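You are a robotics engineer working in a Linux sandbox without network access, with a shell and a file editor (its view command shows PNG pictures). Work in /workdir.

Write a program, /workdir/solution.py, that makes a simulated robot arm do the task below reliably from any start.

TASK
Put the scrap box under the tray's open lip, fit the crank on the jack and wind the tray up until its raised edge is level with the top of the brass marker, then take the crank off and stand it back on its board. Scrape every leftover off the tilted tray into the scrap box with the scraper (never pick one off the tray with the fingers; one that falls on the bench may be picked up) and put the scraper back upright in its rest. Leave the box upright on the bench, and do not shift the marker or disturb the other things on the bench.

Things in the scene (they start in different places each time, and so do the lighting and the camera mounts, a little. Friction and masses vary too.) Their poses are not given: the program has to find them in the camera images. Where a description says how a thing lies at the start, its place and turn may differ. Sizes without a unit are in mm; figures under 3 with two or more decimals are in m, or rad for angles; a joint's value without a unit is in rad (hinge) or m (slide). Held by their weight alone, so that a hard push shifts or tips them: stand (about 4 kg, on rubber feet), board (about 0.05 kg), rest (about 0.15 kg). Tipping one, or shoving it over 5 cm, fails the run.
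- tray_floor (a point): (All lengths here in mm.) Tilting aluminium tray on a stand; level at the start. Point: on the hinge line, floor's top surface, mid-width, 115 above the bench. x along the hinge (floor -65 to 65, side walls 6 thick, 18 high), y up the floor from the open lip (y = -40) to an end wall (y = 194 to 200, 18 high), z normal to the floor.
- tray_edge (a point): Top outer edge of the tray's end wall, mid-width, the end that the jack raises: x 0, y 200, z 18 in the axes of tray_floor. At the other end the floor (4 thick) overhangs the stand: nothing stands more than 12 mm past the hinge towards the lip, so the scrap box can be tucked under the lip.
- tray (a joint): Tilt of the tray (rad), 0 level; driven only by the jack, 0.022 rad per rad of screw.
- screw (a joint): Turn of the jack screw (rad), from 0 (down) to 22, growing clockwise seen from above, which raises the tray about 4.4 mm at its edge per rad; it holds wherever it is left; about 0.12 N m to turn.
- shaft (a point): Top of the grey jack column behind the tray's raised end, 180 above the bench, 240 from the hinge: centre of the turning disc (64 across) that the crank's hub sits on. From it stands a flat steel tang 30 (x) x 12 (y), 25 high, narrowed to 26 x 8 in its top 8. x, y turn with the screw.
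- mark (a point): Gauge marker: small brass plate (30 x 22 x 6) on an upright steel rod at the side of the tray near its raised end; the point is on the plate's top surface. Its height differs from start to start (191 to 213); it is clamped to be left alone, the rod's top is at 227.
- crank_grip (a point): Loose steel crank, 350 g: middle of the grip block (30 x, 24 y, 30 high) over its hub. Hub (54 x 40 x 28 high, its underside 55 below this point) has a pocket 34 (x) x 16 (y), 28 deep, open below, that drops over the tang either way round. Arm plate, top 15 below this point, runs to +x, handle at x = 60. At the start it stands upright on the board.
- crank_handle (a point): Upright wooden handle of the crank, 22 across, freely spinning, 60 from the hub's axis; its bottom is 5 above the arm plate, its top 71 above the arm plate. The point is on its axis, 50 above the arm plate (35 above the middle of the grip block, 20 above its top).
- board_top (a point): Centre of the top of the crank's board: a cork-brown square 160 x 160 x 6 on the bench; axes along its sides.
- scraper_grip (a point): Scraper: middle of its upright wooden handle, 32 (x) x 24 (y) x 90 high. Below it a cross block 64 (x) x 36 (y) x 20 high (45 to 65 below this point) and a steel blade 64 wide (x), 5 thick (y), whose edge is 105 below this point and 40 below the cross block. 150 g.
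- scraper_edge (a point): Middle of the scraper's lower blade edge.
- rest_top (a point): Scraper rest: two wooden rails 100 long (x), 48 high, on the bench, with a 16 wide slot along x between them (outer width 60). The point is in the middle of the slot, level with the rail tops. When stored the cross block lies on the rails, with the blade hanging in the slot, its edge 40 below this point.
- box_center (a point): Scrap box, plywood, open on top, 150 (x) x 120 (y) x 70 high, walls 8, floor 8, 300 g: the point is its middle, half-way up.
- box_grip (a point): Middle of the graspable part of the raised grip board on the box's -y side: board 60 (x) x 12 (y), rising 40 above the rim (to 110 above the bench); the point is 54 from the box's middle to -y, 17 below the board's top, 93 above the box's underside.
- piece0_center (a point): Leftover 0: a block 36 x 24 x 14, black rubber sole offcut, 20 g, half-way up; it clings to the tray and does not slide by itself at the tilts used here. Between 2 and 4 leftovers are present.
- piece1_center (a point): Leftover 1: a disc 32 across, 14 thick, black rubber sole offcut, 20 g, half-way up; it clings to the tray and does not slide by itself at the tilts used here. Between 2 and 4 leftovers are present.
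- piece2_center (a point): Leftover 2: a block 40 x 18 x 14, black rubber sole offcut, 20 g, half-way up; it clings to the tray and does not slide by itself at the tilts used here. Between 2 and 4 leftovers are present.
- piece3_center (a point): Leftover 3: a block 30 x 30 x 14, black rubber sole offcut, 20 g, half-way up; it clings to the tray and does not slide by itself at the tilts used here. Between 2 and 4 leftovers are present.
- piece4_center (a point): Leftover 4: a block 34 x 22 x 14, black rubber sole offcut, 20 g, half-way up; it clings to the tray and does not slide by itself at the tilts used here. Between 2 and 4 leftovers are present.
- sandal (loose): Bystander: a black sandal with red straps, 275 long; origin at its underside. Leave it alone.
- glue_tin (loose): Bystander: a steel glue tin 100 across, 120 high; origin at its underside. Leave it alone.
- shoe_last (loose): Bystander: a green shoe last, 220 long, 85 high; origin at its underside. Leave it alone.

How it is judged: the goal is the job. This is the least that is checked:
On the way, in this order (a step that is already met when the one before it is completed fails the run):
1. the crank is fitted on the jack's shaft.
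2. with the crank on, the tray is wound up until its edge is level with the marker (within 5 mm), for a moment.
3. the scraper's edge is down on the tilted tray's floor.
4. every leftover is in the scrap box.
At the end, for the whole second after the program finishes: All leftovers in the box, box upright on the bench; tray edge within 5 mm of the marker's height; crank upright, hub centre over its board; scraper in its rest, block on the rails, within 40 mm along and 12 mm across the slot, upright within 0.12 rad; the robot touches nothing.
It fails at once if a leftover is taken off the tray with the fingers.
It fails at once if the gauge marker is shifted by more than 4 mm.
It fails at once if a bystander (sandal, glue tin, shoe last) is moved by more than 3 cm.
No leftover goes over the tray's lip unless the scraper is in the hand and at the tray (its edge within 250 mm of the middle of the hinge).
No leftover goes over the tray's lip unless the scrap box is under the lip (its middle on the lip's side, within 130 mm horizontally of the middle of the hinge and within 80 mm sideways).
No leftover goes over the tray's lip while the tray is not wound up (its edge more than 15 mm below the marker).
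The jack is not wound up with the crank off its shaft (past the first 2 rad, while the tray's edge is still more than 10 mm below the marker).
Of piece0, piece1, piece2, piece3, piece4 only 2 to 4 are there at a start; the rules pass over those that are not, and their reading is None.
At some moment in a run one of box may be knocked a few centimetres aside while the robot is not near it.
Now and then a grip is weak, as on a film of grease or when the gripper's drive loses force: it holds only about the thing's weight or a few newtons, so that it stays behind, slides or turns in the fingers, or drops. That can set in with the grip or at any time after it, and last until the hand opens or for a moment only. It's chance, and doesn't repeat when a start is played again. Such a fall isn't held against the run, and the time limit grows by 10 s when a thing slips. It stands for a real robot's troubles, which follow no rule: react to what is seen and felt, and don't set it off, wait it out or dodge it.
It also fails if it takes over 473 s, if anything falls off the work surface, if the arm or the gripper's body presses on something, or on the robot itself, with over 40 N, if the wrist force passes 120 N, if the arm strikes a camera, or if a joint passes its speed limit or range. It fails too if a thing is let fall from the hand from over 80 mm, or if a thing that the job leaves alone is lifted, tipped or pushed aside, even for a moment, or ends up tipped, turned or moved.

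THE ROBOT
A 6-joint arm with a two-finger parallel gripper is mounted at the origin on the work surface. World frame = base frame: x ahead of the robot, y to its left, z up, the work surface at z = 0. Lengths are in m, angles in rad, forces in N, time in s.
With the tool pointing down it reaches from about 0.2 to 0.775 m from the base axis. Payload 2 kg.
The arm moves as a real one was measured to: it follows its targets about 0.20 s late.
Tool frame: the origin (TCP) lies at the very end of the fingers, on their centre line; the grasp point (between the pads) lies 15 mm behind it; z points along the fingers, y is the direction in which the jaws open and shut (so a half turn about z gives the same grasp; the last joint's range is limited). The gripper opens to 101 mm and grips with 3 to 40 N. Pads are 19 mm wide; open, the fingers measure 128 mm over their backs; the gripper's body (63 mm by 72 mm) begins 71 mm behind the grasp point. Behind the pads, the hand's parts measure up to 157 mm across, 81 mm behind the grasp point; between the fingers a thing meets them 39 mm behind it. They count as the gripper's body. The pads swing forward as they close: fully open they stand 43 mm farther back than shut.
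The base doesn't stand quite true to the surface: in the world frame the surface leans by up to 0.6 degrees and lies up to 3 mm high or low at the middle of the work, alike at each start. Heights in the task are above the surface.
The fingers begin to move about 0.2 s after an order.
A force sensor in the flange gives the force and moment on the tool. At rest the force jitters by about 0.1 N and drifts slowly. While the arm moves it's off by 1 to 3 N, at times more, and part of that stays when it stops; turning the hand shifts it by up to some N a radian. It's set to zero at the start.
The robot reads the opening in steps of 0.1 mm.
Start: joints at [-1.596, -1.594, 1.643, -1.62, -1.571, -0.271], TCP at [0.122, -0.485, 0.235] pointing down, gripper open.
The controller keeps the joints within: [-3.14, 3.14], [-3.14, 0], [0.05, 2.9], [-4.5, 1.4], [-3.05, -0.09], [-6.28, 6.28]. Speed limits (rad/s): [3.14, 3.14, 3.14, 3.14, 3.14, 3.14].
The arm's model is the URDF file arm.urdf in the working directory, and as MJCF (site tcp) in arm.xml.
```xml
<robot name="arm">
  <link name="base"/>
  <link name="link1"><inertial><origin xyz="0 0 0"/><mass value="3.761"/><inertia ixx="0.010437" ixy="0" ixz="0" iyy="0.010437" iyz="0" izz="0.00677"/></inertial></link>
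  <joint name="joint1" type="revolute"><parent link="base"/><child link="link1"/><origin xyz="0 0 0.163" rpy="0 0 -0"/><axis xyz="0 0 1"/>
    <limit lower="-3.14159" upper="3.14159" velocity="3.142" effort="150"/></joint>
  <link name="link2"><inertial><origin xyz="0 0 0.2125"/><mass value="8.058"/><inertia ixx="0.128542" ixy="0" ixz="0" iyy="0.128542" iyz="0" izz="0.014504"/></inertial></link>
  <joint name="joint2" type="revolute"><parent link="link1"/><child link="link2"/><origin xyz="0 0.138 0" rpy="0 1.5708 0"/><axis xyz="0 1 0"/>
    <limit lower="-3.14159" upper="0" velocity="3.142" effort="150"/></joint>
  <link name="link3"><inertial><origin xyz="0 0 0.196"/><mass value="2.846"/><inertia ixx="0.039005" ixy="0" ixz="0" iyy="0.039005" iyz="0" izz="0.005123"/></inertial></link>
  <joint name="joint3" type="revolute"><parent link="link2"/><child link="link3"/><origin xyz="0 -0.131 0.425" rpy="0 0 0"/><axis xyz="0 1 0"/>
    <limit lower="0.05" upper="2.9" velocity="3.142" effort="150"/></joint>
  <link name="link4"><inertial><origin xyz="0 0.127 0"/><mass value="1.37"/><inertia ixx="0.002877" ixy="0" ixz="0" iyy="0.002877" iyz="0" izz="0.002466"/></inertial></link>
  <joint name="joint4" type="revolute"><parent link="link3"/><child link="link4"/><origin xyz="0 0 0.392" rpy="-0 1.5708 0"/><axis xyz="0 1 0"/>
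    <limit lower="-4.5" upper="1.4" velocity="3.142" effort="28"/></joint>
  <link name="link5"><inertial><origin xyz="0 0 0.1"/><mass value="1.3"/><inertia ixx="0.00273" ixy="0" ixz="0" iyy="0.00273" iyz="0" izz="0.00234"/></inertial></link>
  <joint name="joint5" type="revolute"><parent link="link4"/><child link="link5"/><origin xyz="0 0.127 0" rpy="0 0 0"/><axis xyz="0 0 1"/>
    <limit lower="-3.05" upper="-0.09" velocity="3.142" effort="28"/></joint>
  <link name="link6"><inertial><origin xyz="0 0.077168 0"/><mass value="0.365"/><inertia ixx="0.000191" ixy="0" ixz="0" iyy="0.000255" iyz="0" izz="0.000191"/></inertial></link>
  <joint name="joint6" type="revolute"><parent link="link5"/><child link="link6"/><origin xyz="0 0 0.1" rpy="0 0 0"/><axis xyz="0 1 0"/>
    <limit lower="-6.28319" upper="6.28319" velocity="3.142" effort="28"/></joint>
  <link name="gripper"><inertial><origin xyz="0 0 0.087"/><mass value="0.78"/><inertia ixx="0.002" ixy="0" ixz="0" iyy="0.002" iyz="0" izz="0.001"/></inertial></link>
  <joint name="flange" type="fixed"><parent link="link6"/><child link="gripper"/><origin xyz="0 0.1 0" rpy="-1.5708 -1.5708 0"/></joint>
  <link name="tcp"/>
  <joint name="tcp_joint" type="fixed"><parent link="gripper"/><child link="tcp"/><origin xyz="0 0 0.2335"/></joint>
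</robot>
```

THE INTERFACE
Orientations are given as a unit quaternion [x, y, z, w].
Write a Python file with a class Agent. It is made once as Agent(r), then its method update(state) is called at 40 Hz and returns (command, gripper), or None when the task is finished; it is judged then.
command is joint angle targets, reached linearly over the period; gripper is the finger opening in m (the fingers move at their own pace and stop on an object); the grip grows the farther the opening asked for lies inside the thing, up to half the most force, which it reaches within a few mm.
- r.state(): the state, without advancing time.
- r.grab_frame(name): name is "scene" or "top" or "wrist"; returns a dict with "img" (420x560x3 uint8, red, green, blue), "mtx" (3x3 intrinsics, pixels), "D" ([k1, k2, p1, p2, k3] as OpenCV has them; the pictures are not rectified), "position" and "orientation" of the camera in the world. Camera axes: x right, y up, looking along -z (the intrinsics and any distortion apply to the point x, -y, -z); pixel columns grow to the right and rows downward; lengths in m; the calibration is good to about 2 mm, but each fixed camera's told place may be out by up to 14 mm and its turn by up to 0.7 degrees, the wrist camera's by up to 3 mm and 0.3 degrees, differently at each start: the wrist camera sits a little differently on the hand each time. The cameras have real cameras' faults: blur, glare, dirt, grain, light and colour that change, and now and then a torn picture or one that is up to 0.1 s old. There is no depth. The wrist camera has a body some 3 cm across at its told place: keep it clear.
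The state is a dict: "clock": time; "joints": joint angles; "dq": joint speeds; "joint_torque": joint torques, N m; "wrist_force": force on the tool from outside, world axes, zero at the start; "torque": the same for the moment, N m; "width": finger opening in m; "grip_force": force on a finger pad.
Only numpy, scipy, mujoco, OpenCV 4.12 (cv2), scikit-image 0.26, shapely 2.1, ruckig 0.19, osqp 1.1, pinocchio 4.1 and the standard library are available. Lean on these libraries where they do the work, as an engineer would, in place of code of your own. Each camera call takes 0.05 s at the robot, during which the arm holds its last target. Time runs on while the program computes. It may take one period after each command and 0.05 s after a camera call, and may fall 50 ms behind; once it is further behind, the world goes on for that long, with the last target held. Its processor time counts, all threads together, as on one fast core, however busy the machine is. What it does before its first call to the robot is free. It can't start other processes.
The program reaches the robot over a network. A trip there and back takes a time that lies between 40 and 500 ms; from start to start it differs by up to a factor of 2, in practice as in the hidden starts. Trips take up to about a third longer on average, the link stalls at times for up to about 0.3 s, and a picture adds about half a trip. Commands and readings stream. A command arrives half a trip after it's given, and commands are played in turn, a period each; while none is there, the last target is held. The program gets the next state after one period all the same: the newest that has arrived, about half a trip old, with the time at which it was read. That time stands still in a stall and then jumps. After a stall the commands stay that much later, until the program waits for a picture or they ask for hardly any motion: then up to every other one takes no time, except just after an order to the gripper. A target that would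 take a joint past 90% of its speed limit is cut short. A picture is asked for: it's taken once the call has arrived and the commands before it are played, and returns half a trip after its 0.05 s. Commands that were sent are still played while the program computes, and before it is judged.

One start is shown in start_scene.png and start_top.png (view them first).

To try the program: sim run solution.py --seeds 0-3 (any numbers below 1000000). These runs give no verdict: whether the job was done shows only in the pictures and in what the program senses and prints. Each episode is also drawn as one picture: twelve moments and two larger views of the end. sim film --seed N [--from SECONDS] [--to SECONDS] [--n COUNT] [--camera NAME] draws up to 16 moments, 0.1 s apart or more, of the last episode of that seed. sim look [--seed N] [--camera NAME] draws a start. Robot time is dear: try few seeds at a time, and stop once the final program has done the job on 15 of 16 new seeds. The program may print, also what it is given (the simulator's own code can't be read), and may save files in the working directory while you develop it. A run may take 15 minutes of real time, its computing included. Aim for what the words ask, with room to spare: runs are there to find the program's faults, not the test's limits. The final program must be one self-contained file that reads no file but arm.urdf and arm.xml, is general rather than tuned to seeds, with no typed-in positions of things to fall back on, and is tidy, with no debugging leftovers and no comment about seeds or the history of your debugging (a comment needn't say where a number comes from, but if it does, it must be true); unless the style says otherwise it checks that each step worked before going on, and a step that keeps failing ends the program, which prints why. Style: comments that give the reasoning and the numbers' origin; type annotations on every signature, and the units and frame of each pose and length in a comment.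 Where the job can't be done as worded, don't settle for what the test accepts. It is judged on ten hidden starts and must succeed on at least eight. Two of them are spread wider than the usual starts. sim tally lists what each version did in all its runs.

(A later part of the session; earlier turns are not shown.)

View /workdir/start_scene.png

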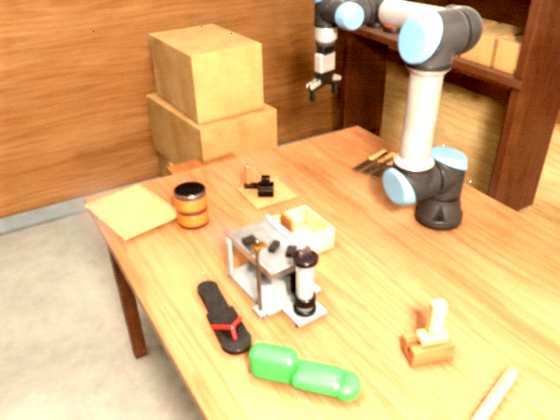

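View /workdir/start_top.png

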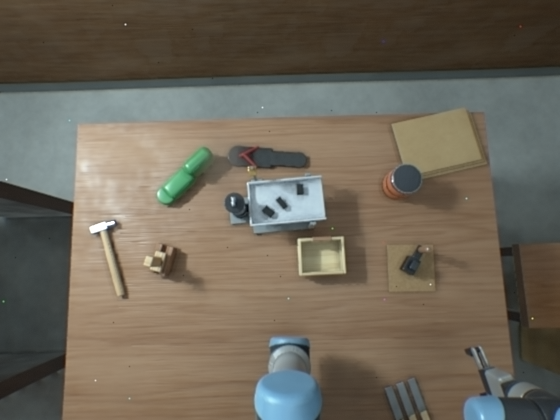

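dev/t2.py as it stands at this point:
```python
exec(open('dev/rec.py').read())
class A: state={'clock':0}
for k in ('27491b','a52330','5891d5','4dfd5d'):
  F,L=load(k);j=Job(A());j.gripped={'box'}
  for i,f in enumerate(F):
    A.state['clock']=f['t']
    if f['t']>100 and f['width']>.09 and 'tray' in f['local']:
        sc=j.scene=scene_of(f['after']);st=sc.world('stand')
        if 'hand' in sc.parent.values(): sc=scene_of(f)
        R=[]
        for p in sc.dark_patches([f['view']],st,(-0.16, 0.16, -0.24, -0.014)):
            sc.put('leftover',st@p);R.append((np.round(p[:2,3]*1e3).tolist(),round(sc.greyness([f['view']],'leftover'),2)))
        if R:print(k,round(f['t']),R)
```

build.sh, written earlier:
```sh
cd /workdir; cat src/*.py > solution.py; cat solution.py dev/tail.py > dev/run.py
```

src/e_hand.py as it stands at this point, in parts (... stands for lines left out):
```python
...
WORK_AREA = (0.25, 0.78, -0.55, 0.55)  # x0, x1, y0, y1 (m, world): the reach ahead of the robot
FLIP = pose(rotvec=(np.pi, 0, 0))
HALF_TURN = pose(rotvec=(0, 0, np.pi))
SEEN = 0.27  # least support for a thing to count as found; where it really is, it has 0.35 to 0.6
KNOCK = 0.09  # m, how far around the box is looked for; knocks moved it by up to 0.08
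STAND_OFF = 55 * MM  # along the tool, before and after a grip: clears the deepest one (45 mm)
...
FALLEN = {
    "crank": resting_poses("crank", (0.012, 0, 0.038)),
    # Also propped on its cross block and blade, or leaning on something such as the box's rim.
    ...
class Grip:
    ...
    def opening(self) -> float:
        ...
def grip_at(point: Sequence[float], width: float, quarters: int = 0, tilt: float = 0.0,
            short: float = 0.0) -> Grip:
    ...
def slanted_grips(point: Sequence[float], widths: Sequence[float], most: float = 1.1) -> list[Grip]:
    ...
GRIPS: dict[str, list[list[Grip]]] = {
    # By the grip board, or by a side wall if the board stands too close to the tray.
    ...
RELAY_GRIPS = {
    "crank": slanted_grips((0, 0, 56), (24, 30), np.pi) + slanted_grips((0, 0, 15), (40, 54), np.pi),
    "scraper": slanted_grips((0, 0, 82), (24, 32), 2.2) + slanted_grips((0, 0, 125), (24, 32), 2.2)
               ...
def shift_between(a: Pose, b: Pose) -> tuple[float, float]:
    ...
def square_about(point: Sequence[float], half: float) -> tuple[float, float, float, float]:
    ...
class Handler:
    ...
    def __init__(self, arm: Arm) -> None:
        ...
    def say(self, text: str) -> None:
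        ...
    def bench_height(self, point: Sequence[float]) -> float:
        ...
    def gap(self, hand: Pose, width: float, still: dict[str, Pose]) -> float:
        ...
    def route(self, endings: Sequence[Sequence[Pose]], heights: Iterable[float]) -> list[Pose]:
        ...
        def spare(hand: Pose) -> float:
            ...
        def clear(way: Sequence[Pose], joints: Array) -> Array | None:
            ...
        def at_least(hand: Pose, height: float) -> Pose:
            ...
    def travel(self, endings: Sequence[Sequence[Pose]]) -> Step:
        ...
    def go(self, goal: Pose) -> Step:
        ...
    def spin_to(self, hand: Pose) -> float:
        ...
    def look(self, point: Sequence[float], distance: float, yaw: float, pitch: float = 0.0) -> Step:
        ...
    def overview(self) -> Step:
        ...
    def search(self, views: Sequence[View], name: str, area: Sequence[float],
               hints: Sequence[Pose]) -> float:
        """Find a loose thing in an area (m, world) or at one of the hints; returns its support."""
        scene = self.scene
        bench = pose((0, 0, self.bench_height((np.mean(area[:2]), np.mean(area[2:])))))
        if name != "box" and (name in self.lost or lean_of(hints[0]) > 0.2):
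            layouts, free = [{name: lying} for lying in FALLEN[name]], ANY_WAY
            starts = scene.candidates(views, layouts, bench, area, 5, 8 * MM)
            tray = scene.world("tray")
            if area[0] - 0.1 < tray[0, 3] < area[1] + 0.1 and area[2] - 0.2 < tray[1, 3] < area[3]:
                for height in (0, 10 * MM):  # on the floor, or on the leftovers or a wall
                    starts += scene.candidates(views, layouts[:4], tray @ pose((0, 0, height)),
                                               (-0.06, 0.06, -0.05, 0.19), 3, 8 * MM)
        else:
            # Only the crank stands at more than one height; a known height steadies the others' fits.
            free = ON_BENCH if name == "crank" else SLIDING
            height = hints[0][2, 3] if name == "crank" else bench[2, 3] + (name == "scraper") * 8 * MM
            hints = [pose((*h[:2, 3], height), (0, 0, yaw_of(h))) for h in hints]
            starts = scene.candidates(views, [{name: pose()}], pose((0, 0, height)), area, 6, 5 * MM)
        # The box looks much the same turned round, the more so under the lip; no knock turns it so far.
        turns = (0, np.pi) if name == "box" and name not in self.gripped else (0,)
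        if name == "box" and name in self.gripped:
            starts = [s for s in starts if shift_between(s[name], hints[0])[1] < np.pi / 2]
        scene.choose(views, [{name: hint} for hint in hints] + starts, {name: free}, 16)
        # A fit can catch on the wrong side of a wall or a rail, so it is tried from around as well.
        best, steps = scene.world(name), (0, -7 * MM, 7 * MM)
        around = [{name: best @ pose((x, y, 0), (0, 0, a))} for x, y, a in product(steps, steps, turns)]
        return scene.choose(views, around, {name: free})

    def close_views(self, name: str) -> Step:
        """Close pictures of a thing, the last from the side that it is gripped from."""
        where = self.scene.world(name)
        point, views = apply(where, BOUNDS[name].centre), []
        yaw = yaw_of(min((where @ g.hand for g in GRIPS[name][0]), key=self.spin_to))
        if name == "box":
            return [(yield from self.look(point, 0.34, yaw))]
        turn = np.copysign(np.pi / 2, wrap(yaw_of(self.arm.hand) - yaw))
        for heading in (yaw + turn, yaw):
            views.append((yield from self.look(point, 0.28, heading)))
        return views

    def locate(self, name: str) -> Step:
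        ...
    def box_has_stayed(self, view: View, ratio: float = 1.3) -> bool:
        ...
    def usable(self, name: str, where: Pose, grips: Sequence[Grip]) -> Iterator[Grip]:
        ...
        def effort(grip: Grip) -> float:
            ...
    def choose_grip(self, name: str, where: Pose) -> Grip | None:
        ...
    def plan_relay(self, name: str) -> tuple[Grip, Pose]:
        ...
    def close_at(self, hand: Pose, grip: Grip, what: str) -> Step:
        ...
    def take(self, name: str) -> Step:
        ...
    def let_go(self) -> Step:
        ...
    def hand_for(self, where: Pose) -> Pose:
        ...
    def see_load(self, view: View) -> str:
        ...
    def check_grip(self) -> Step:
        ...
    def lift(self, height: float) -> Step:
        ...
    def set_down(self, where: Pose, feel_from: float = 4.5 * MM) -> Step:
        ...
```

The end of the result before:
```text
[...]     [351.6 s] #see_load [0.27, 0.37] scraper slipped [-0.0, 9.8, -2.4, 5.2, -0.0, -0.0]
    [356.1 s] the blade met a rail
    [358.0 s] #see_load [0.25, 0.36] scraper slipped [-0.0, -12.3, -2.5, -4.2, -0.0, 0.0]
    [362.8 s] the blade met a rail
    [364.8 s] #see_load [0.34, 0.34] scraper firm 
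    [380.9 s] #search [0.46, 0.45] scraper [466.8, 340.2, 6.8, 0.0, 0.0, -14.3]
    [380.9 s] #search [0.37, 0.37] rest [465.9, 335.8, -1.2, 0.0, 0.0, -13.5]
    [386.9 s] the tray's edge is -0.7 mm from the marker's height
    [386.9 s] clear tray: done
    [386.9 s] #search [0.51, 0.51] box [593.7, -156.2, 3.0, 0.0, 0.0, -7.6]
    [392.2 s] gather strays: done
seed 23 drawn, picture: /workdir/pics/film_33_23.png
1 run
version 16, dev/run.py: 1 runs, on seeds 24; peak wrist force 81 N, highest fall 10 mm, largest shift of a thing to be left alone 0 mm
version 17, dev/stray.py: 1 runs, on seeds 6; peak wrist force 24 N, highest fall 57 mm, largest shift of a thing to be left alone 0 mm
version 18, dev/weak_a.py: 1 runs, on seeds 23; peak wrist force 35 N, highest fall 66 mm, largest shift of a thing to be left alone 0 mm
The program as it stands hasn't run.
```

```bash
cd /workdir && cat dev/log_24.txt | cut -c1-170; python dev/rec.py fb1c07 150 206
```

View /workdir/dev/m.png

```text
seed 24: ran (206.9 s, 17.61 s of it while the program computed)
  peaks (forces smoothed over 0.04 s; joint_speed as a share of its limit): {'wrist_N': 80.81, 'joint_speed': 0.6}
  printed:
    REC dev/rec/fb1c07.pkl
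    [ 10.1 s] #find_all [0.46, 0.43, 0.5, 0.47, 0.42] {'stand': [620.9, -111.2], 'box': [444.9, 93.0], 'crank': [431.9, 351.4], 'rest': [410.6, -336.1], 'tin': [671.6, -3
    [ 10.1 s] survey: done
    [ 24.8 s] the marker is 202.7 mm high
    [ 24.8 s] measure stand: done
    [ 27.8 s] #search [0.43, 0.43] box [448.7, 99.5, -0.3, 0.0, 0.0, 87.4]
    [ 30.3 s] #search [0.45, 0.45] box [448.7, 99.5, -0.4, 0.0, 0.0, 87.5]
    [ 30.3 s] #stayed True there 0.45
    [ 34.3 s] #see_load [0.49, 0.49] box firm 
    [ 50.5 s] #search [0.45, 0.44] box [570.3, -179.1, 2.2, 0.0, 0.0, -1.6]
    [ 52.9 s] #search [0.42, 0.42] box [570.1, -178.1, 2.3, 0.0, 0.0, -1.3]
    [ 52.9 s] #stayed True there 0.42
    [ 56.8 s] #see_load [0.46, 0.48] box firm 
    [ 67.0 s] #search [0.46, 0.46] box [622.8, -186.3, 2.2, 0.0, 0.0, -0.3]
    [ 67.0 s] place box: done
    [ 73.0 s] #search [0.58, 0.58] crank [435.2, 355.1, 3.8, 0.0, 0.0, -54.9]
    [ 78.3 s] #see_load [0.47, 0.47] crank firm 
    [ 84.2 s] #see_load [0.52, 0.52] crank firm 
    [ 96.0 s] #see_crank_on_shaft [0.52] True [0.3, -0.2, 0.1, 0.0, -0.0, -1.4]
    [122.3 s] the tray's edge is +1.7 mm from the marker's height
    [122.3 s] #see_crank_on_shaft [0.56] True [0.7, -1.0, 1.0, -0.0, -0.0, 129.6]
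    [122.3 s] raise tray: done
    [128.6 s] #search [0.56, 0.56] crank [623.1, 131.4, 178.4, 0.0, 0.0, 129.4]
    [135.2 s] #see_load [0.53, 0.53] crank firm 
    [141.3 s] #see_load [0.55, 0.55] crank firm 
    [151.1 s] #search [0.55, 0.55] crank [435.6, 355.3, 4.2, 0.0, 0.0, 125.4]
    [151.1 s] stow crank: done
    [154.8 s] #search [0.35, 0.37] box [606.3, -180.6, 2.2, 0.0, 0.0, 91.8]
    [157.7 s] #search [0.31, 0.31] box [622.6, -202.7, 2.2, -0.0, -0.0, -179.1]
    [157.7 s] #stayed False there 0.19
    [157.7 s] setback: the box moved while the hand was on its way
    [160.4 s] #search [0.3, 0.33] box [612.3, -197.8, 2.4, 0.0, 0.0, 179.9]
    [163.1 s] #search [0.43, 0.44] box [622.9, -187.7, 2.3, -0.0, -0.0, -179.7]
    [163.1 s] #stayed False there 0.28
    [163.1 s] setback: the box moved while the hand was on its way
    [165.9 s] #search [0.33, 0.33] box [621.1, -196.5, 2.2, -0.0, -0.0, -179.5]
    [168.6 s] #search [0.29, 0.29] box [622.5, -202.8, 2.3, -0.0, -0.0, -179.6]
    [168.6 s] #stayed True there 0.19
    [172.5 s] #see_load [0.21, 0.29] box slipped [-0.0, 37.8, -11.7, 42.9, -0.0, 0.0]
    [173.7 s] #see_load [0.2, 0.3] box slipped [-0.0, 37.6, -11.8, 42.8, -0.0, 0.0]
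    [173.7 s] setback: the box has slipped in the fingers
    [181.9 s] #search [0.23, 0.29] box [622.0, -187.0, 2.7, 0.0, 0.0, 179.1]
    [184.6 s] #search [0.28, 0.27] box [622.8, -190.1, 2.2, -0.0, -0.0, -179.9]
    [184.6 s] #stayed True there 0.27
    [188.4 s] #see_load [0.17, 0.22] box slipped [0.0, -28.1, -31.0, -30.7, -0.0, 0.0]
    [189.8 s] #see_load [0.16, 0.22] box slipped [0.0, -27.7, -31.6, -30.8, -0.0, 0.0]
    [189.8 s] setback: the box has slipped in the fingers
    [197.1 s] #search [0.3, 0.31] box [627.3, -195.9, 1.9, -0.0, -0.0, -179.0]
    [200.0 s] #search [0.43, 0.43] box [627.8, -185.0, 2.3, -0.0, -0.0, -177.3]
    [200.0 s] #stayed False there 0.32
    [200.0 s] setback: the box moved while the hand was on its way
    [202.8 s] #search [0.34, 0.39] box [606.9, -155.5, 2.2, 0.0, 0.0, -86.3]
    [205.2 s] #search [0.36, 0.37] box [626.7, -190.4, 1.9, 0.0, 0.0, 2.4]
    [205.2 s] #stayed False there 0.20
    [205.2 s] setback: the box moved while the hand was on its way
    [205.2 s] stopped: 'clear tray' went wrong six times
seed 24 drawn, picture: /workdir/pics/film_32_24.png
1 run
```

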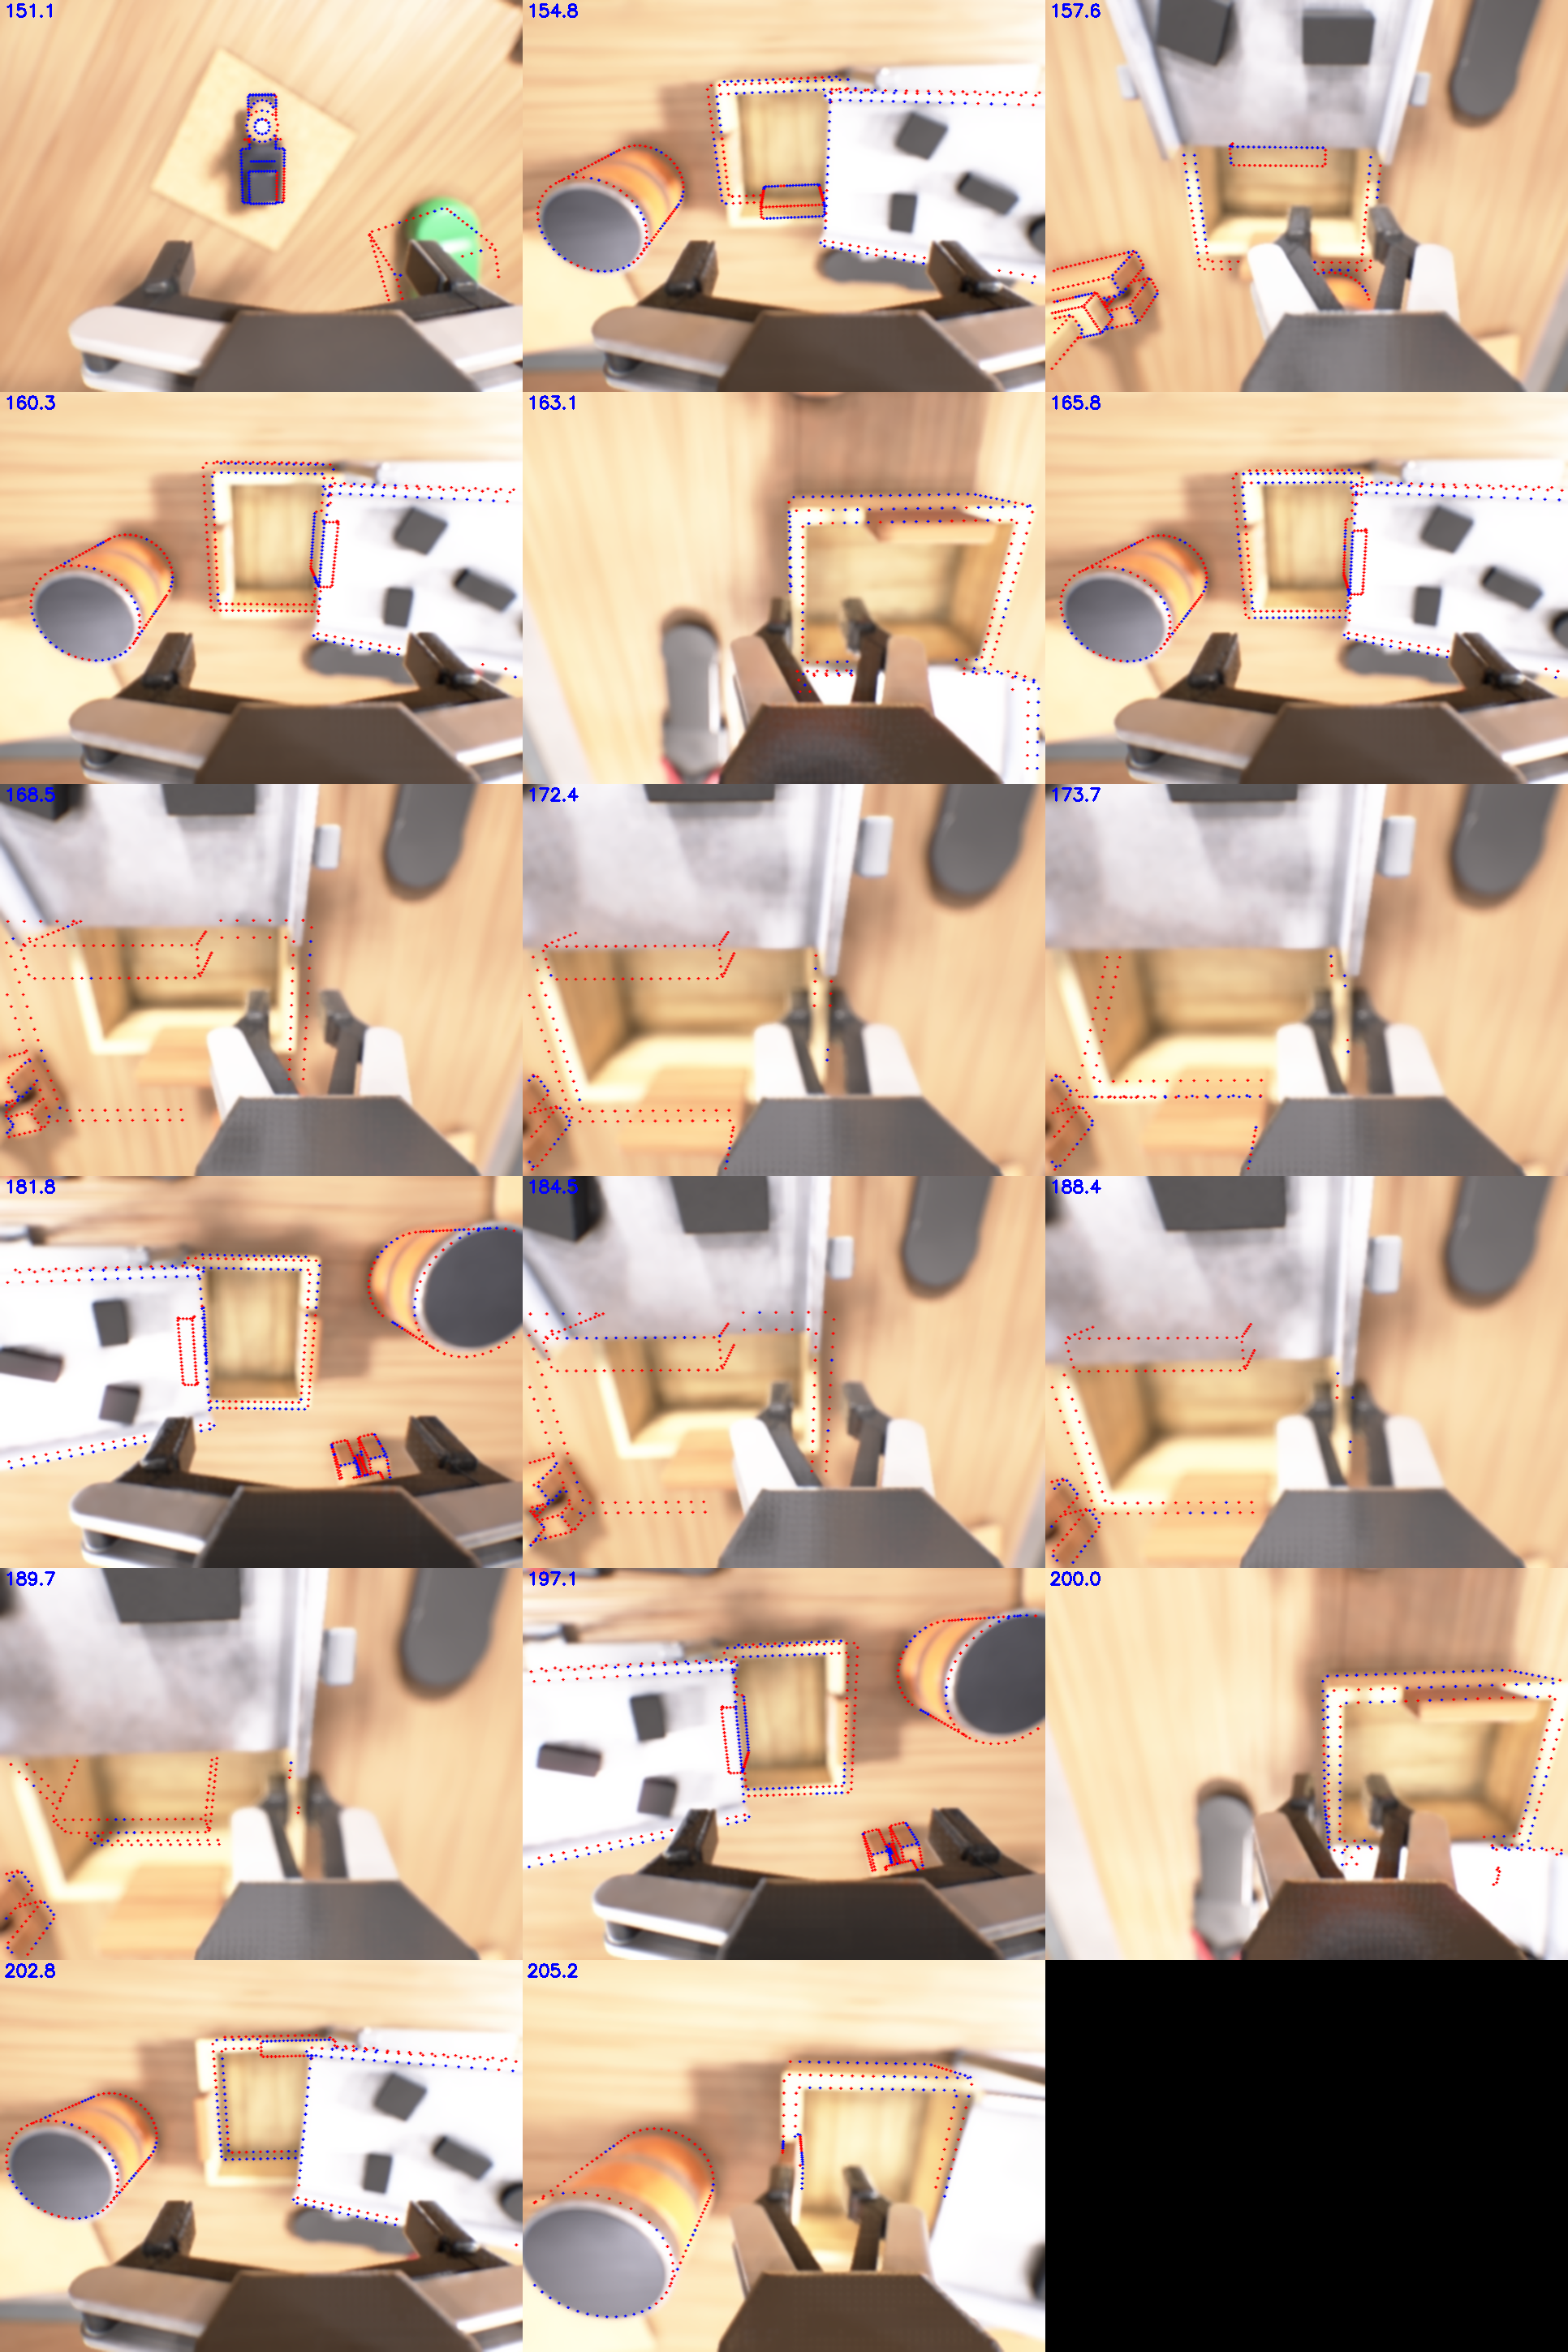

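```bash
cd /workdir && python - <<'E'
p='src/e_hand.py'; s=open(p).read()
s=s.replace('''        # The box looks much the same turned round, the more so under the lip; no knock turns it so far.
        turns = (0, np.pi) if name == "box" and name not in self.gripped else (0,)
        if name == "box" and name in self.gripped:
            starts = [s for s in starts if shift_between(s[name], hints[0])[1] < np.pi / 2]
''','''        # The box looks much the same when turned, the more so under the lip. Once a grip has shown
        # which way round it is, that holds: knocks turned it by under 0.1 rad.
        turns = (0, np.pi) if name == "box" and name not in self.gripped else (0,)
        if name == "box" and name in self.gripped:
            most = 1.2 if name in self.lost else 0.45
            starts = [s for s in starts if shift_between(s[name], hints[0])[1] < most]
''')
s=s.replace('''        if name == "box":
            return [(yield from self.look(point, 0.34, yaw))]
        turn = np.copysign(np.pi / 2, wrap(yaw_of(self.arm.hand) - yaw))
        for heading in (yaw + turn, yaw):
            views.append((yield from self.look(point, 0.28, heading)))
''','''        first, distance = yaw + np.copysign(np.pi / 2, wrap(yaw_of(self.arm.hand) - yaw)), 0.28
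        if name == "box":  # from the grip board's side, the camera sees in under the lip
            first, distance = yaw_of(where) - np.pi / 2, 0.34
        for heading in (first, yaw):
            views.append((yield from self.look(point, distance, heading)))
''')
open(p,'w').write(s)
E
sh dev/build.sh; cat > /tmp/t2.py <<'E'
exec(open('dev/rec.py').read())
F,L=load('fb1c07')
truth=[f for f in F if f['t']>150][0]['local']['box']
h=Job.__new__(Job); h.gripped={'box'}; h.lost=set()
for f in F:
    if f['t']>154 and f['parent'].get('box')!='hand':
        h.scene=scene_of(f); h.scene.put('box',truth)
        there=h.scene.choose([f['view']],[{'box':truth}],{'box':(.002,.002,0,0,0,.02)})
        t=time.time(); s=h.search([f['view']],'box',square_about(truth[:3,3],KNOCK),[truth]); d=inv(truth)@h.scene.world('box')
        print(round(f['t']),round(there,2),round(s,2),np.round(d[:2,3]*1e3,1),round(yaw_of(d),2),round(time.time()-t,2))
f=np.linalg.norm(L[:,7:10],axis=1)
for t0 in np.arange(0,240,2):
    m=(L[:,0]>=t0)&(L[:,0]<t0+2)
    if m.any() and f[m].max()>20: print(t0,f[m].max().round(1),L[m][f[m].argmax(),7:10].round(1))
E
python /tmp/t2.py; python dev/rec.py 2a9de8 215 256;  python dev/rec.py 2a9de8 plot 221 230
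```

View /workdir/dev/m.png

View /workdir/dev/p.png

```text
155 0.34 0.44 [-2.2  9.6] 0.02 0.21
158 0.37 0.37 [-1.2 -0.8] 0.0 0.21
160 0.39 0.4 [-1.8  0.1] 0.04 0.2
163 0.37 0.39 [ 9.2 -1.8] 0.01 0.2
166 0.35 0.42 [-2.1  8.7] 0.01 0.21
169 0.27 0.27 [-0.4 -0.4] 0.03 0.2
182 0.38 0.4 [-0.7  0.5] -0.03 0.19
185 0.28 0.28 [ 0.2 -1.4] 0.01 0.21
197 0.42 0.42 [4.2 2.3] 0.02 0.22
200 0.37 0.41 [5.  1.4] 0.05 0.25
203 0.34 0.44 [-6.5 10.5] 0.06 0.23
205 0.27 0.36 [ 3.7 -4.1] 0.04 0.22
144 27.0 [-4.6 -3.9 26.3]
204 79.8 [-18.8   1.1  77.5]
```

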